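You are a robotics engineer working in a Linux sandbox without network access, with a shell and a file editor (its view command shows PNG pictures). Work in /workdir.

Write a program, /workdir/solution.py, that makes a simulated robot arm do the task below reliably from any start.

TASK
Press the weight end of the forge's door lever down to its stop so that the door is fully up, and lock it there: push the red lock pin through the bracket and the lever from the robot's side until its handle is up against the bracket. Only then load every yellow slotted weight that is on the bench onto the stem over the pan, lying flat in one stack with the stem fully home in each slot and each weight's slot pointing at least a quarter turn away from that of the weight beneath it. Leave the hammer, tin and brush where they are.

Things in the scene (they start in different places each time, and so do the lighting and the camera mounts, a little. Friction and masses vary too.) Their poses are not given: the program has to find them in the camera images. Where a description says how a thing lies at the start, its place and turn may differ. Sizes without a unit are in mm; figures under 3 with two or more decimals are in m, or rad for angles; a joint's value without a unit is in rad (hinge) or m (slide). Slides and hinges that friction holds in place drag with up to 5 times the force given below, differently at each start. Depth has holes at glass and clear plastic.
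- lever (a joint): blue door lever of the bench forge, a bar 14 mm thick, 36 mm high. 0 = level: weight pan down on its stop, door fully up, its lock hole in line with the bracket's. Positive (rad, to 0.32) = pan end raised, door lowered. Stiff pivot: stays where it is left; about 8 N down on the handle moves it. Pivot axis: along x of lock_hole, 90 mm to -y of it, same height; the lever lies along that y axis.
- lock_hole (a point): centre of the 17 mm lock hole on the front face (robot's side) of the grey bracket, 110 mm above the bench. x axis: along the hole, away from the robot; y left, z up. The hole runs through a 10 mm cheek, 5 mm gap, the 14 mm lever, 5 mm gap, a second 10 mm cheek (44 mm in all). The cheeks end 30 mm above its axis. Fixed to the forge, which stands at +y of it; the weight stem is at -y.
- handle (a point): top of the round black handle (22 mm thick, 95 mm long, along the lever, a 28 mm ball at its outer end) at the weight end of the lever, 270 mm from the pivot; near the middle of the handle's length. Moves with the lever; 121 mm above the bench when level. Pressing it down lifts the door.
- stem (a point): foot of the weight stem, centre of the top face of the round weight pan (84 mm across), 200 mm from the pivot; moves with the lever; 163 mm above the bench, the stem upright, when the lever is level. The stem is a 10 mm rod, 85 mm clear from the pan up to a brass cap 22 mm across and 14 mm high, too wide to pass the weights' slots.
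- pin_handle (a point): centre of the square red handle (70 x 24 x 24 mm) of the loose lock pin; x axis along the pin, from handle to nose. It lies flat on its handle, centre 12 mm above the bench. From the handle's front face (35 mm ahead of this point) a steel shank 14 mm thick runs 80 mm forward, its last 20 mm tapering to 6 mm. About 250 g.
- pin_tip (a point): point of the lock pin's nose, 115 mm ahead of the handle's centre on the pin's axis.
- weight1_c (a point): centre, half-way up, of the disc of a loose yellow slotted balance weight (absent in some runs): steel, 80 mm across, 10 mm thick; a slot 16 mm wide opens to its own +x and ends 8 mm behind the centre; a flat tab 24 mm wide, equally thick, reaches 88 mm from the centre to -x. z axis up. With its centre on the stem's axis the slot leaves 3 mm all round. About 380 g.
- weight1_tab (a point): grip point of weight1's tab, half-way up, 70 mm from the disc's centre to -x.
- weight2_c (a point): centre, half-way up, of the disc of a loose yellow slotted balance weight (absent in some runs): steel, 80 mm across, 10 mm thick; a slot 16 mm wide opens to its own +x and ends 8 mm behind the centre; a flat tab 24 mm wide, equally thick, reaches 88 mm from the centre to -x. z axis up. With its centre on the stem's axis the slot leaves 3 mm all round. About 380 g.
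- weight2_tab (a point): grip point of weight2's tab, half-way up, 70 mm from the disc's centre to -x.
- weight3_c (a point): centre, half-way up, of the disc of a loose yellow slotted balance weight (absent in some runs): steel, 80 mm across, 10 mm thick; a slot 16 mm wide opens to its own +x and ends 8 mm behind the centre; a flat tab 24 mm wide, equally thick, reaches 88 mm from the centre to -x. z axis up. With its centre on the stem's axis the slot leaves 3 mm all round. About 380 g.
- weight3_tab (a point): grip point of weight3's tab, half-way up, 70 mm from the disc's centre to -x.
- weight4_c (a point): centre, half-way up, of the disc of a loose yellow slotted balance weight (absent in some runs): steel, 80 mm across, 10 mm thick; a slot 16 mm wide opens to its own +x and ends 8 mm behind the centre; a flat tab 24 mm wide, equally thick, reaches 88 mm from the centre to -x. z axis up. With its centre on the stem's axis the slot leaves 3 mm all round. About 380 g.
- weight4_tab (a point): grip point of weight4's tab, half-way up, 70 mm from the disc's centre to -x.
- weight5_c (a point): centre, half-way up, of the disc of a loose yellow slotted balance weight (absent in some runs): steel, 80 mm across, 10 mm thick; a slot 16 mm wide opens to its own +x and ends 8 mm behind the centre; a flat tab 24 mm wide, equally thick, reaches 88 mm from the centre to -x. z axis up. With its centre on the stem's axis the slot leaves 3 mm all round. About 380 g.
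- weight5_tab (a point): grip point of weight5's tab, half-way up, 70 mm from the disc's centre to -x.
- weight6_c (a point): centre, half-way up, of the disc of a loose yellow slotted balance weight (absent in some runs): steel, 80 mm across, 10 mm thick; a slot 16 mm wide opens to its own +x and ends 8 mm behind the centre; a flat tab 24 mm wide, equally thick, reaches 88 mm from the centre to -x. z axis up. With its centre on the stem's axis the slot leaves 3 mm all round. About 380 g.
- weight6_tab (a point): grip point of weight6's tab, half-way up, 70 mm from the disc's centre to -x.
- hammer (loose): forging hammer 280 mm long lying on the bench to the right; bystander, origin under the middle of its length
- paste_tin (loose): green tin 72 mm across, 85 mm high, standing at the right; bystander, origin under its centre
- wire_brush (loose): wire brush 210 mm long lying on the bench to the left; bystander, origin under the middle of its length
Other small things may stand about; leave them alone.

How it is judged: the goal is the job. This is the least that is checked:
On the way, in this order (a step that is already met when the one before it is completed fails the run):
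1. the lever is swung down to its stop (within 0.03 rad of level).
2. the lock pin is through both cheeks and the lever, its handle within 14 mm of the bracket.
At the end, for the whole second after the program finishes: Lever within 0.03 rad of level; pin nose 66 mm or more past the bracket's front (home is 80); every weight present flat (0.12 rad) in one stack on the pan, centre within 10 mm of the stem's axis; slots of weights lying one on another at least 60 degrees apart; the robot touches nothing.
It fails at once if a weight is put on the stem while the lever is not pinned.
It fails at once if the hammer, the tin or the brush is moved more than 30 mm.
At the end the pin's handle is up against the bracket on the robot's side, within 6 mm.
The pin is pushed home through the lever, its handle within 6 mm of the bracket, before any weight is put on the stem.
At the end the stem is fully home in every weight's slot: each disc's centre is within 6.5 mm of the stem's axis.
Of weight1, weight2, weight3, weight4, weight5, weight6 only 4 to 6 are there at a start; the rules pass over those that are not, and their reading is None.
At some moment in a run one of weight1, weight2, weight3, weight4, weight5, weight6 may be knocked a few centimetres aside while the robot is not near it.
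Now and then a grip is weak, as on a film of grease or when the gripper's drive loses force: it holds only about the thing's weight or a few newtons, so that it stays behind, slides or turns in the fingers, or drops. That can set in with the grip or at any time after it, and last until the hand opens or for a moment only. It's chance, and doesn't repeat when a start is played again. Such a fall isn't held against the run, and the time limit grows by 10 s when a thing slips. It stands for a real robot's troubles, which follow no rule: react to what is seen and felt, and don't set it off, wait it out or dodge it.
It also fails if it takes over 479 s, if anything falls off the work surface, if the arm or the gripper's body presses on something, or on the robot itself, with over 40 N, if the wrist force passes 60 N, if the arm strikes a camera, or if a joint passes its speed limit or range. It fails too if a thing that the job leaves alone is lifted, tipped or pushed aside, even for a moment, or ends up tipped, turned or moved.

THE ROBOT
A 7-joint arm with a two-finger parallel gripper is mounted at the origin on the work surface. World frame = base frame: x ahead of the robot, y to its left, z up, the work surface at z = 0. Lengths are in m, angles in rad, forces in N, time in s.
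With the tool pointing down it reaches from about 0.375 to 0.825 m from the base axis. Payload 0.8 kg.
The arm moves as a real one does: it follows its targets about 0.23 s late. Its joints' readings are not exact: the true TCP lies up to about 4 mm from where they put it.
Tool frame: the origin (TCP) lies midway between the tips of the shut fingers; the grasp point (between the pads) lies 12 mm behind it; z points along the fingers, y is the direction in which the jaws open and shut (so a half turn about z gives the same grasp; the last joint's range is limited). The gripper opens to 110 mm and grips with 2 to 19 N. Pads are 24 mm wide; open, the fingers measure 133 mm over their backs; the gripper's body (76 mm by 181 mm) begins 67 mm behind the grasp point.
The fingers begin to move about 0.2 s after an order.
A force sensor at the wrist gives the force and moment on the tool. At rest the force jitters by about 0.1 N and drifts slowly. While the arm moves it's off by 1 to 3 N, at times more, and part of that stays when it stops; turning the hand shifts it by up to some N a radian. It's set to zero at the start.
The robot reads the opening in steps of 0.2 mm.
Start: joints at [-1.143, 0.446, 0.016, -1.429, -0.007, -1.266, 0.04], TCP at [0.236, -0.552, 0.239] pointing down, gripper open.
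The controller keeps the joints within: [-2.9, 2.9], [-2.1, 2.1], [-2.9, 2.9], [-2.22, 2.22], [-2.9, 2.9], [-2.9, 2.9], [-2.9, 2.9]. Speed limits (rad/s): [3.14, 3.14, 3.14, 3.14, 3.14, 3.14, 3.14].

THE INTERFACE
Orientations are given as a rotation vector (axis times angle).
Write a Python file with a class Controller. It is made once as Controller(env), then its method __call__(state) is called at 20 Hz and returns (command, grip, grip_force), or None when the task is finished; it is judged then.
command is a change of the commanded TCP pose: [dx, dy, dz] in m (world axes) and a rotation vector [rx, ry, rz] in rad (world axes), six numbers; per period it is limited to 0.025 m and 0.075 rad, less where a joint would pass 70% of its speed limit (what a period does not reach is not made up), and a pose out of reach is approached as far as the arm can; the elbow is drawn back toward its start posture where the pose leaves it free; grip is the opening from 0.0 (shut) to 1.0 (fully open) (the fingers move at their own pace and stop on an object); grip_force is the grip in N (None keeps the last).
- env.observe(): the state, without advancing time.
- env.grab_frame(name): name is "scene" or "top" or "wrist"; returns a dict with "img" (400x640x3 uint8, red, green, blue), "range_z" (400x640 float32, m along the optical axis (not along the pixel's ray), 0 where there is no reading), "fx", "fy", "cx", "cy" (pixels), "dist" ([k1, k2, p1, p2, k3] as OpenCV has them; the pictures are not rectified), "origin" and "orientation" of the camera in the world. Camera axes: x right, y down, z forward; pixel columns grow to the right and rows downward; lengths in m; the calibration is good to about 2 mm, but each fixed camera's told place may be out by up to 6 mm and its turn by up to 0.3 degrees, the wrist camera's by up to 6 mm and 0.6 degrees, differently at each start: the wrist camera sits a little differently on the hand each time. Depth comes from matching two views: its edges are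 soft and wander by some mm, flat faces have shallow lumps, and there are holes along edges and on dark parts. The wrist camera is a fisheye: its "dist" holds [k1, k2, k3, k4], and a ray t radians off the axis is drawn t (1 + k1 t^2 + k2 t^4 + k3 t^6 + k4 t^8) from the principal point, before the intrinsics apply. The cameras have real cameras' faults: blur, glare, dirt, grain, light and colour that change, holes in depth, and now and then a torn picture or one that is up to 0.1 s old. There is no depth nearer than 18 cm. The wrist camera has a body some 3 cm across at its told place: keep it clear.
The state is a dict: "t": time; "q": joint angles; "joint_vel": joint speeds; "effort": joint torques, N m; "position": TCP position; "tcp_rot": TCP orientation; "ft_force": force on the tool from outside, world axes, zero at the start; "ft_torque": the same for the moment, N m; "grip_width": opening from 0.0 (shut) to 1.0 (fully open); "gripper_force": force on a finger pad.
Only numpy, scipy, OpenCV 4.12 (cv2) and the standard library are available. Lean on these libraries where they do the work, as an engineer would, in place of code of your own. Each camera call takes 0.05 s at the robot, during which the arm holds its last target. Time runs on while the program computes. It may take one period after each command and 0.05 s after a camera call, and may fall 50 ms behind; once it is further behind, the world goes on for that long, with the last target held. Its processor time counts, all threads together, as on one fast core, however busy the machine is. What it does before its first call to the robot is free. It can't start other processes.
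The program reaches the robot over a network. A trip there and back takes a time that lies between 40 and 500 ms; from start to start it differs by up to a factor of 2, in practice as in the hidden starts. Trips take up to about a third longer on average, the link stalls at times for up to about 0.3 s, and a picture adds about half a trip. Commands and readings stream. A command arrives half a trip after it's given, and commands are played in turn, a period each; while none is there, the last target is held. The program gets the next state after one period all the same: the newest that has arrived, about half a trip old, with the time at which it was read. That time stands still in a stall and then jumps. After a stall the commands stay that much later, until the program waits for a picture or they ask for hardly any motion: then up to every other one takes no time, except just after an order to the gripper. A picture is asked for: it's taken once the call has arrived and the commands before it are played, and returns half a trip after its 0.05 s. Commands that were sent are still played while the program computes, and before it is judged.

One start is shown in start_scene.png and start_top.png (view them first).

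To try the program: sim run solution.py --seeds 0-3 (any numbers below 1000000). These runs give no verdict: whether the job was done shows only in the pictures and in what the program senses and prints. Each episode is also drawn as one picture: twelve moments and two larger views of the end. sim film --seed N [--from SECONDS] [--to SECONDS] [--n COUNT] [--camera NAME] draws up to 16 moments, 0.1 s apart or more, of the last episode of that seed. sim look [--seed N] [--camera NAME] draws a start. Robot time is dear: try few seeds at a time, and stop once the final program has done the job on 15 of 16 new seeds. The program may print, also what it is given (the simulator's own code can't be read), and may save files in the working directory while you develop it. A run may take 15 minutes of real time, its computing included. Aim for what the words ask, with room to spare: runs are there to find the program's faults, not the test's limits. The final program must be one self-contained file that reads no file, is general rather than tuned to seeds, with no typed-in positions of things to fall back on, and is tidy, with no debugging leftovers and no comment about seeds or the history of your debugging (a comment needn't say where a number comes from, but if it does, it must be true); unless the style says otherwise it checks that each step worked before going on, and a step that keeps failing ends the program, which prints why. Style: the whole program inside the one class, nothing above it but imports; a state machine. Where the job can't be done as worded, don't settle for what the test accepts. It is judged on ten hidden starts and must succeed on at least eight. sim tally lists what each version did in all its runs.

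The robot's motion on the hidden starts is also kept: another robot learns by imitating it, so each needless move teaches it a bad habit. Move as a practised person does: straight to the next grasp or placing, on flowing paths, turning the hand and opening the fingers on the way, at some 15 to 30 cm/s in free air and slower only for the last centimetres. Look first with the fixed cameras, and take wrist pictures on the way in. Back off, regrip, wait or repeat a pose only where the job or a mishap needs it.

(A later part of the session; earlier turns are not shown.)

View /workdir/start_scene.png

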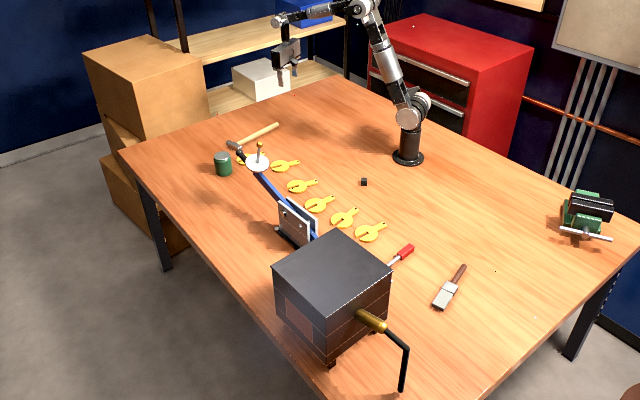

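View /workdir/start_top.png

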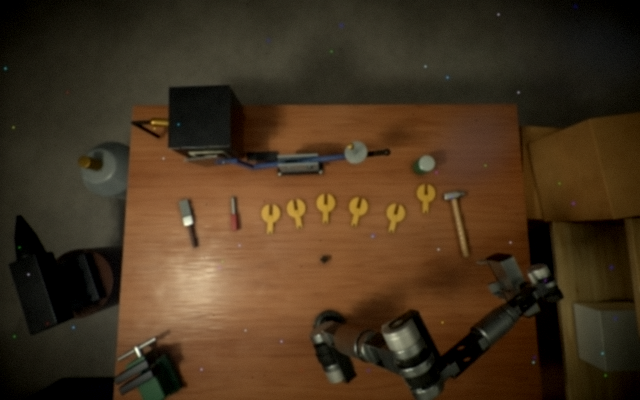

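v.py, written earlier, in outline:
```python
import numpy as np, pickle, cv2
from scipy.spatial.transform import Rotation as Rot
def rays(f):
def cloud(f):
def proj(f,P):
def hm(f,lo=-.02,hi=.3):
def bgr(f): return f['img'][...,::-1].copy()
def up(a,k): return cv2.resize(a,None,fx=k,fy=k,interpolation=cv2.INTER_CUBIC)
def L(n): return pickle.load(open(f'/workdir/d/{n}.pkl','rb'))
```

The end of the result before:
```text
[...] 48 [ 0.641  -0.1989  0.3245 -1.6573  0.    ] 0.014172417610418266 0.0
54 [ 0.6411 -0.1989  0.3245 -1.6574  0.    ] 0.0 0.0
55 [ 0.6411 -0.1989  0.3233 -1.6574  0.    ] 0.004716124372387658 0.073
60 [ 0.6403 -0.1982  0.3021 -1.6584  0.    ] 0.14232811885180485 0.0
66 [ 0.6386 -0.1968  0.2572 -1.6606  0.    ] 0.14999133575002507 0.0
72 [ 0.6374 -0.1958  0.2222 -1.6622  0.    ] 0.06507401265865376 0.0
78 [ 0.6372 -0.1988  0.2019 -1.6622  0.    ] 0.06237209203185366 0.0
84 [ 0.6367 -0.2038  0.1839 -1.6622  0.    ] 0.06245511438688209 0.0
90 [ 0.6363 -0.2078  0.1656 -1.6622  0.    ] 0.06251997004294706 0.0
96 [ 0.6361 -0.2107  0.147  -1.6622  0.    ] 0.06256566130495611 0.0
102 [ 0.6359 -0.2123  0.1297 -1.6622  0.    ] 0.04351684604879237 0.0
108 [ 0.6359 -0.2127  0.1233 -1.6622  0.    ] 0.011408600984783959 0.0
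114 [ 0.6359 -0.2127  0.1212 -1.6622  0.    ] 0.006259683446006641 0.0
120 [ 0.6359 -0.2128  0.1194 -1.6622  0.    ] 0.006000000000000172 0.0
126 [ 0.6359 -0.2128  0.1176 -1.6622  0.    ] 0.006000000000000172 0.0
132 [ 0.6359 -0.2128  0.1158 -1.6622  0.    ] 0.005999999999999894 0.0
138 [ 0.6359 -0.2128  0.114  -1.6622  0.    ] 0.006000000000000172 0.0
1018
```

```bash
cd /workdir; cat > pl.py <<'E'
from v import *
import sys
d=L(sys.argv[1]); l=d['log']
if len(sys.argv)>2: l=[x for x in l if float(sys.argv[2])<=x['t']<=float(sys.argv[3])]
A=lambda k:np.array([x[k] for x in l]); t=A('t')
sp=np.r_[0,np.linalg.norm(np.diff(A('pose')[:,:3],axis=0),axis=1)*20]
plot([('pos',t,A('position')),('speed',t,sp),('F',t,A('ft_force')),('M',t,A('ft_torque')),('grip',t,np.c_[A('open')/.11,A('grip_width'),A('gripper_force')/19]),('q',t,A('q'))],'a.png')
E
cat > fr.py <<'E'
from v import *
import sys
d=L(sys.argv[1]); F=[f for f in d['fr'] if float(sys.argv[2])<=f['t']<=float(sys.argv[3])][:12]
def t(f):
    b=bgr(f); a=np.hstack([np.clip(b*(110/b.mean()),0,255).astype(np.uint8),hm(f)]); cv2.putText(a,'%s %.1f'%(f['tag'],f['t']),(5,25),0,1,(255,255,255),2); return a
T=[t(f) for f in F]; T+=[T[0]*0]*(len(T)%2)
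cv2.imwrite('b.png',cv2.resize(np.vstack([np.hstack(T[i:i+2]) for i in range(0,len(T),2)]),None,fx=.7,fy=.7,interpolation=cv2.INTER_AREA))
E
sim run dev.py --seeds 0; cat d/r*.txt
```

```text
seed 0: ran (27.62 s, 0.94 s of it while the program computed)
  peaks (forces smoothed over 0.04 s; joint_speed as a share of its limit): {'wrist_N': 29.26, 'joint_speed': 0.25}
  printed:
    25.5 s: the pin does not go in
    log r862c
seed 0 drawn, picture: /workdir/pics/film_8_0.png
1 run
4.3 sight_handle forge [ 0.6641  0.0679 -0.0865  0.2778] [ 0.6631  0.0679 -0.0975  0.2769] mount [-4.  -2.3  0.5 -0.5] lift -1.2
12.3 check_lever forge [ 0.6631  0.0679 -0.0975  0.    ] [ 0.6636  0.0707 -0.0992  0.0038] mount [-4.  -2.3  0.5 -0.5] lift -1.3
15.8 fetch_pin grasp [0.435 0.449 0.012] [ 0.09 -0.01  0.  ] (array([ 0.447,  0.45 ,  0.004,  0.091, -0.01 ]), 0.046) lift -1.7
20.2 carry_pin held (array([ 1.6,  0. , -2. ]), np.float64(0.146)) w 23.9
25.5 insert_pin SETBACK the pin does not go in lay_down
```

```bash
cd /workdir; python3 pl.py r862c; python3 fr.py r862c 1 100
```

View /workdir/a.png

View /workdir/b.png

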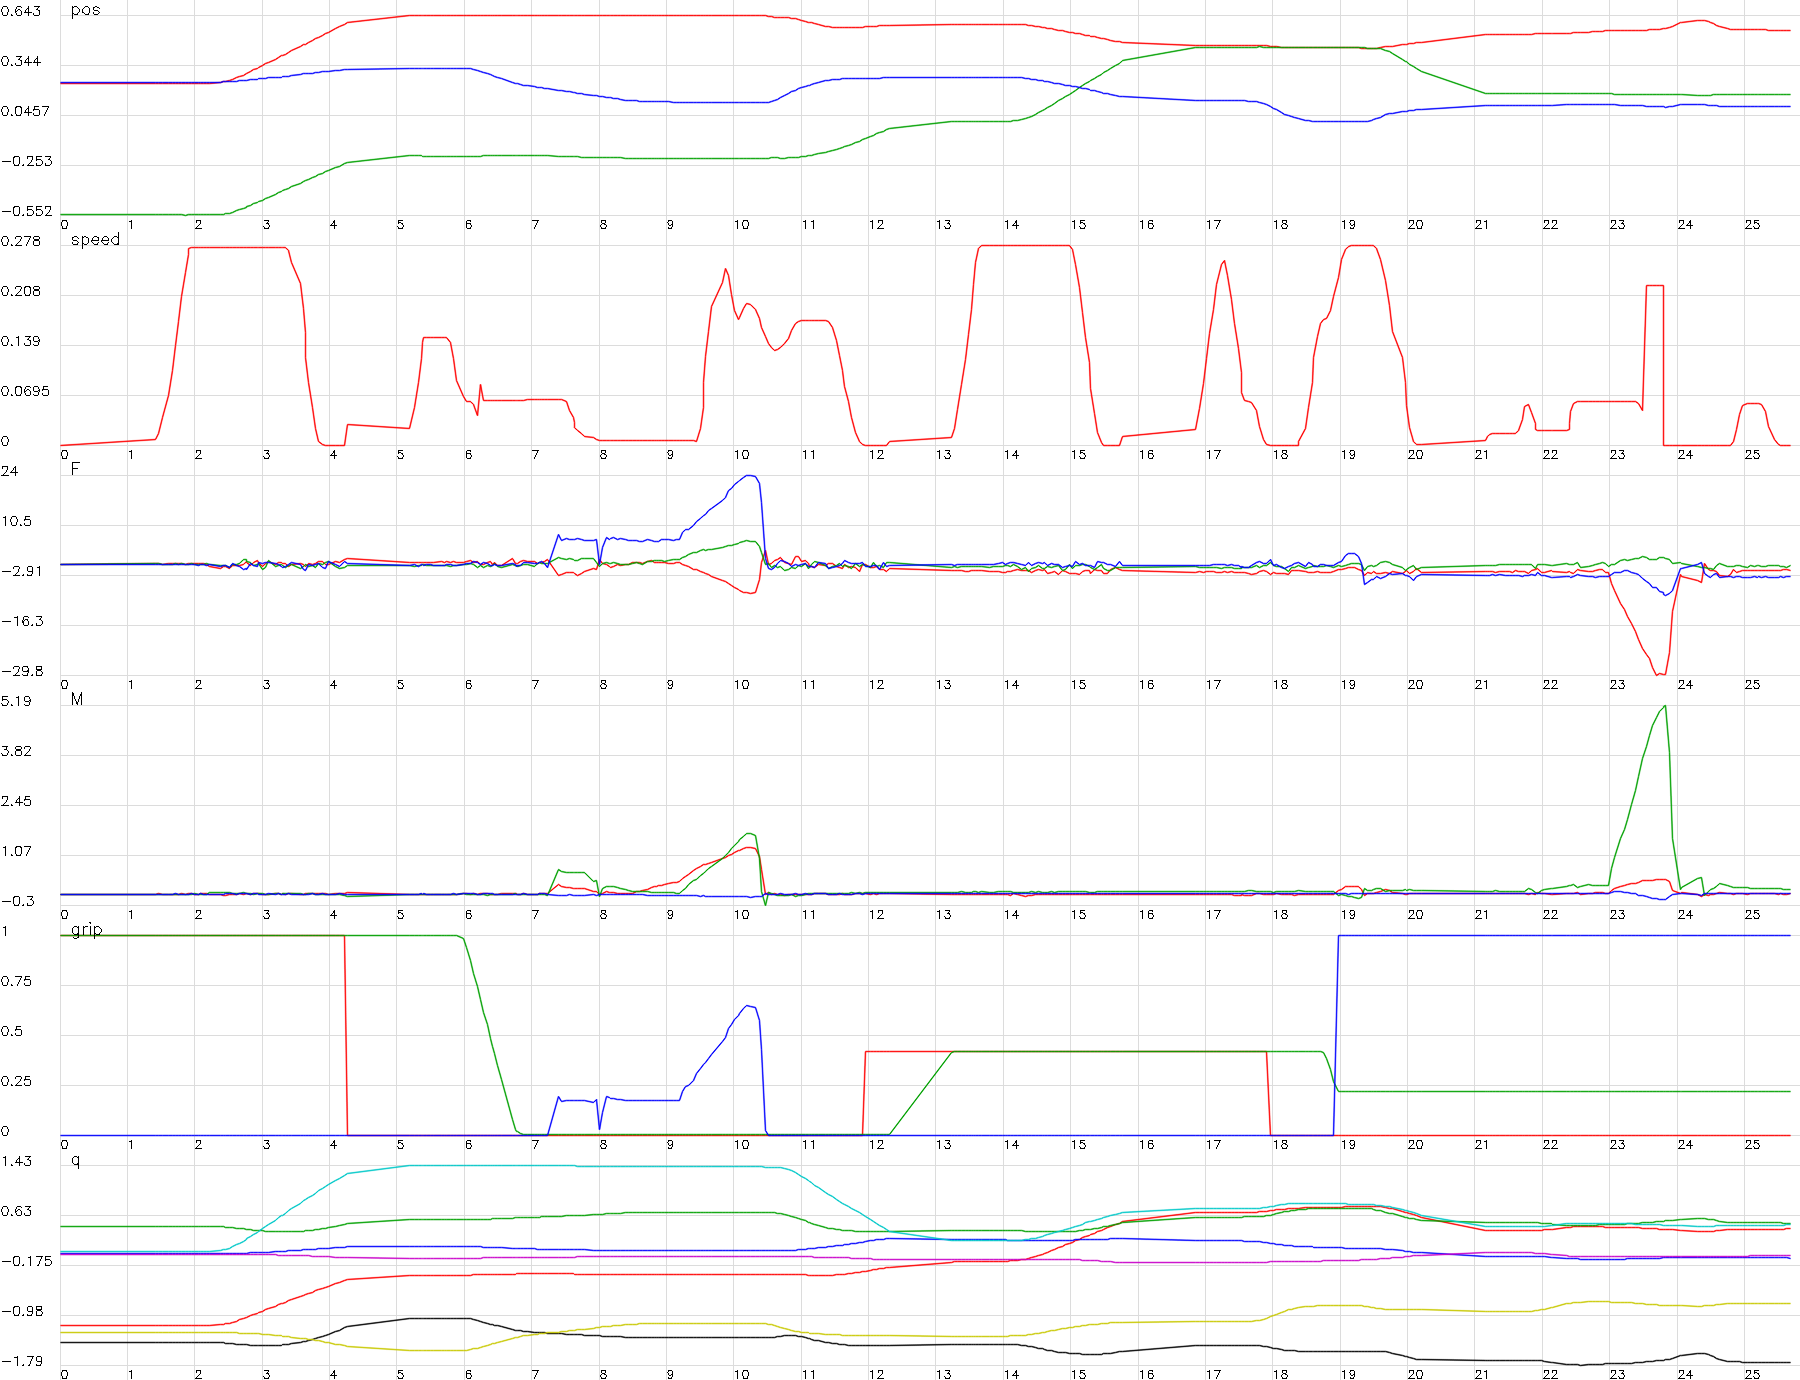

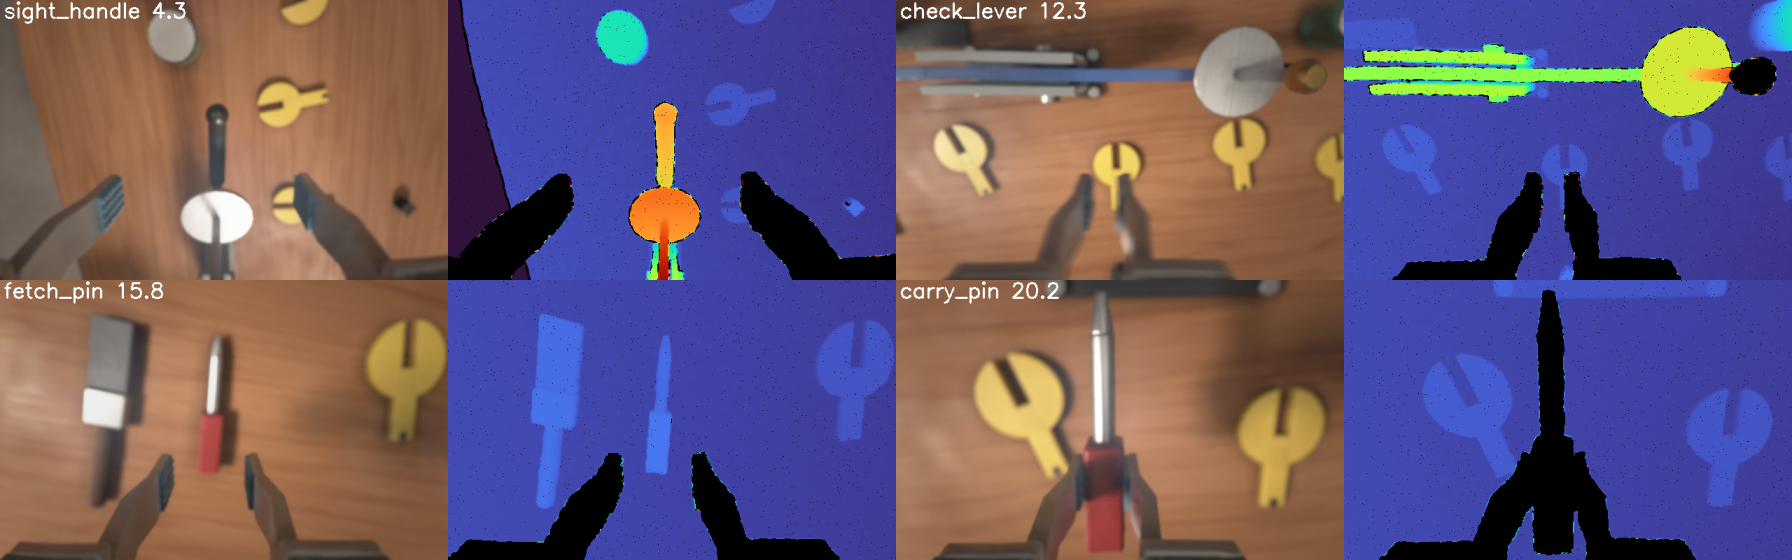

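```bash
cd /workdir; cat > off.py <<'E'
from v import *
exec(open('solution.py').read())
class Env:
    def observe(s): return dict(L('start3')['st'])
    def grab_frame(s,n): return s.f
e=Env(); c=Controller(e)
def load(f):
    e.f=f; c.state=f['st']; c.opening=.046; c.mount=f['mount']; c.forge=f['forge']; c.stem=f['stem']; c.pose=f['pose']; c.held=f['held'] and SimpleNamespace(**f['held'])
    return c.wrist_view() if f['cam']=='wrist' else c.top_view()
E
python3 -c "
from off import *
d=L('r862c'); f=d['fr'][-1]; v=load(f); print(c.held)
for sw in (-1,0,.5,1,1.5,2,2.5):
  c.SWELL=sw; print(sw,c.measure_held(v))
v.turn,v.origin=v.in_hand
im=up(cv2.cvtColor((v.blind*150).astype(np.uint8),8),3); i2=up(bgr(f),3)
for e_ in c.project(v,np.vstack([c.pin_shank,c.pin_grip])+c.held.at):
  for I in (im,i2): cv2.line(I,*[tuple((q*3+1).astype(int).tolist()) for q in e_],(0,255,0))
cv2.imwrite('a.png',np.hstack([im[:,600:1200],i2[:,600:1200]]))
for x in d['log']:
  if 22.8<x['t']<24.1: print(round(x['t'],2),x['pose'][:3],x['position'],x['ft_force'])
"
```

View /workdir/a.png

```text
namespace(kind='pin', at=array([-0.012, -0.   ,  0.009]), droop=-0.0)
-1 (array([-0.0094,  0.    ,  0.0091]), np.float64(-0.030530819597252717))
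0 (array([-0.0104,  0.    ,  0.0092]), np.float64(0.017686494547851872))
0.5 (array([-0.0103,  0.    ,  0.0091]), np.float64(0.03187727778221267))
1 (array([-0.0105,  0.    ,  0.0088]), np.float64(0.04268327930277206))
1.5 (array([-0.0096,  0.    ,  0.0089]), np.float64(0.08134543441481228))
2 (array([-0.0091,  0.    ,  0.0082]), np.float64(0.11381032191731134))
2.5 (array([-0.0104,  0.    ,  0.007 ]), np.float64(0.14573894583606614))
22.84 [0.5808 0.1694 0.1057] [0.5452 0.1734 0.1072] [-1.5385  0.0996 -3.3152]
22.89 [0.5838 0.1691 0.1057] [0.5469 0.1731 0.1072] [-1.5075  0.3934 -3.2256]
22.93 [0.5868 0.1688 0.1057] [0.5481 0.1728 0.1072] [-2.1471  0.225  -3.2641]
22.93 [0.5898 0.1685 0.1057] [0.5481 0.1728 0.1072] [-2.1471  0.225  -3.2641]
22.98 [0.5928 0.1682 0.1057] [0.5492 0.1723 0.1072] [-2.1442 -0.604  -3.3842]
23.02 [0.5958 0.1679 0.1057] [0.5499 0.1717 0.107 ] [-5.2081 -0.0092 -2.7048]
23.07 [0.5988 0.1676 0.1057] [0.5499 0.1711 0.1064] [-6.9933 -0.1606 -2.2035]
23.17 [0.6017 0.1673 0.1057] [0.5498 0.1701 0.1053] [-10.6973   0.9386  -2.2423]
23.22 [0.6047 0.167  0.1057] [0.5499 0.1699 0.1047] [-12.3003   1.1887  -1.7757]
23.27 [0.6077 0.1667 0.1057] [0.55   0.1699 0.1042] [-14.1011   1.1125  -1.7991]
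23.32 [0.6107 0.1664 0.1057] [0.5503 0.1698 0.1033] [-16.0471   1.3874  -2.1255]
23.38 [0.6137 0.1661 0.1057] [0.5507 0.1697 0.1024] [-18.1437   1.4452  -2.4944]
23.43 [0.6166 0.1658 0.1057] [0.5512 0.1696 0.1013] [-20.1405   1.533   -2.8408]
23.49 [0.6189 0.1656 0.1057] [0.5522 0.1695 0.0998] [-22.7812   2.1477  -3.7506]
23.54 [0.608  0.1662 0.1043] [0.5532 0.1693 0.0986] [-24.2047   1.7545  -4.5877]
23.59 [0.597  0.1668 0.1028] [0.5543 0.1691 0.0975] [-25.2798   1.2989  -5.162 ]
23.64 [0.5861 0.1674 0.1013] [0.5557 0.1689 0.0964] [-27.8372   1.388   -6.1812]
23.69 [0.5751 0.1681 0.0999] [0.5573 0.1687 0.0954] [-29.7684   1.1476  -6.196 ]
23.74 [0.5642 0.1687 0.0984] [0.5591 0.1685 0.0946] [-29.3709   1.6959  -7.4177]
23.79 [0.5532 0.1693 0.0969] [0.5612 0.1683 0.0939] [-29.6435   1.8588  -7.6853]
23.8 [0.5532 0.1693 0.0969] [0.5616 0.1682 0.0938] [-29.7216   1.7852  -8.21  ]
23.83 [0.5532 0.1693 0.0969] [0.563  0.1681 0.0933] [-29.7445   1.5904  -8.3983]
23.88 [0.5532 0.1693 0.0969] [0.5674 0.1681 0.0937] [-23.6921   1.3874  -7.8948]
23.93 [0.5532 0.1693 0.0969] [0.5755 0.168  0.0963] [-12.7698   0.0484  -7.1502]
24.05 [0.5532 0.1693 0.0969] [0.5985 0.1673 0.1072] [-2.6644  0.4623 -1.095 ]
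24.06 [0.5532 0.1693 0.0969] [0.5993 0.1671 0.1075] [-3.2088  0.1699 -1.0397]
24.06 [0.5532 0.1693 0.0969] [0.5993 0.1671 0.1075] [-3.2088  0.1699 -1.0397]
24.06 [0.5532 0.1693 0.0969] [0.5993 0.1671 0.1075] [-3.2088  0.1699 -1.0397]
24.06 [0.5532 0.1693 0.0969] [0.5993 0.1671 0.1075] [-3.2088  0.1699 -1.0397]
```

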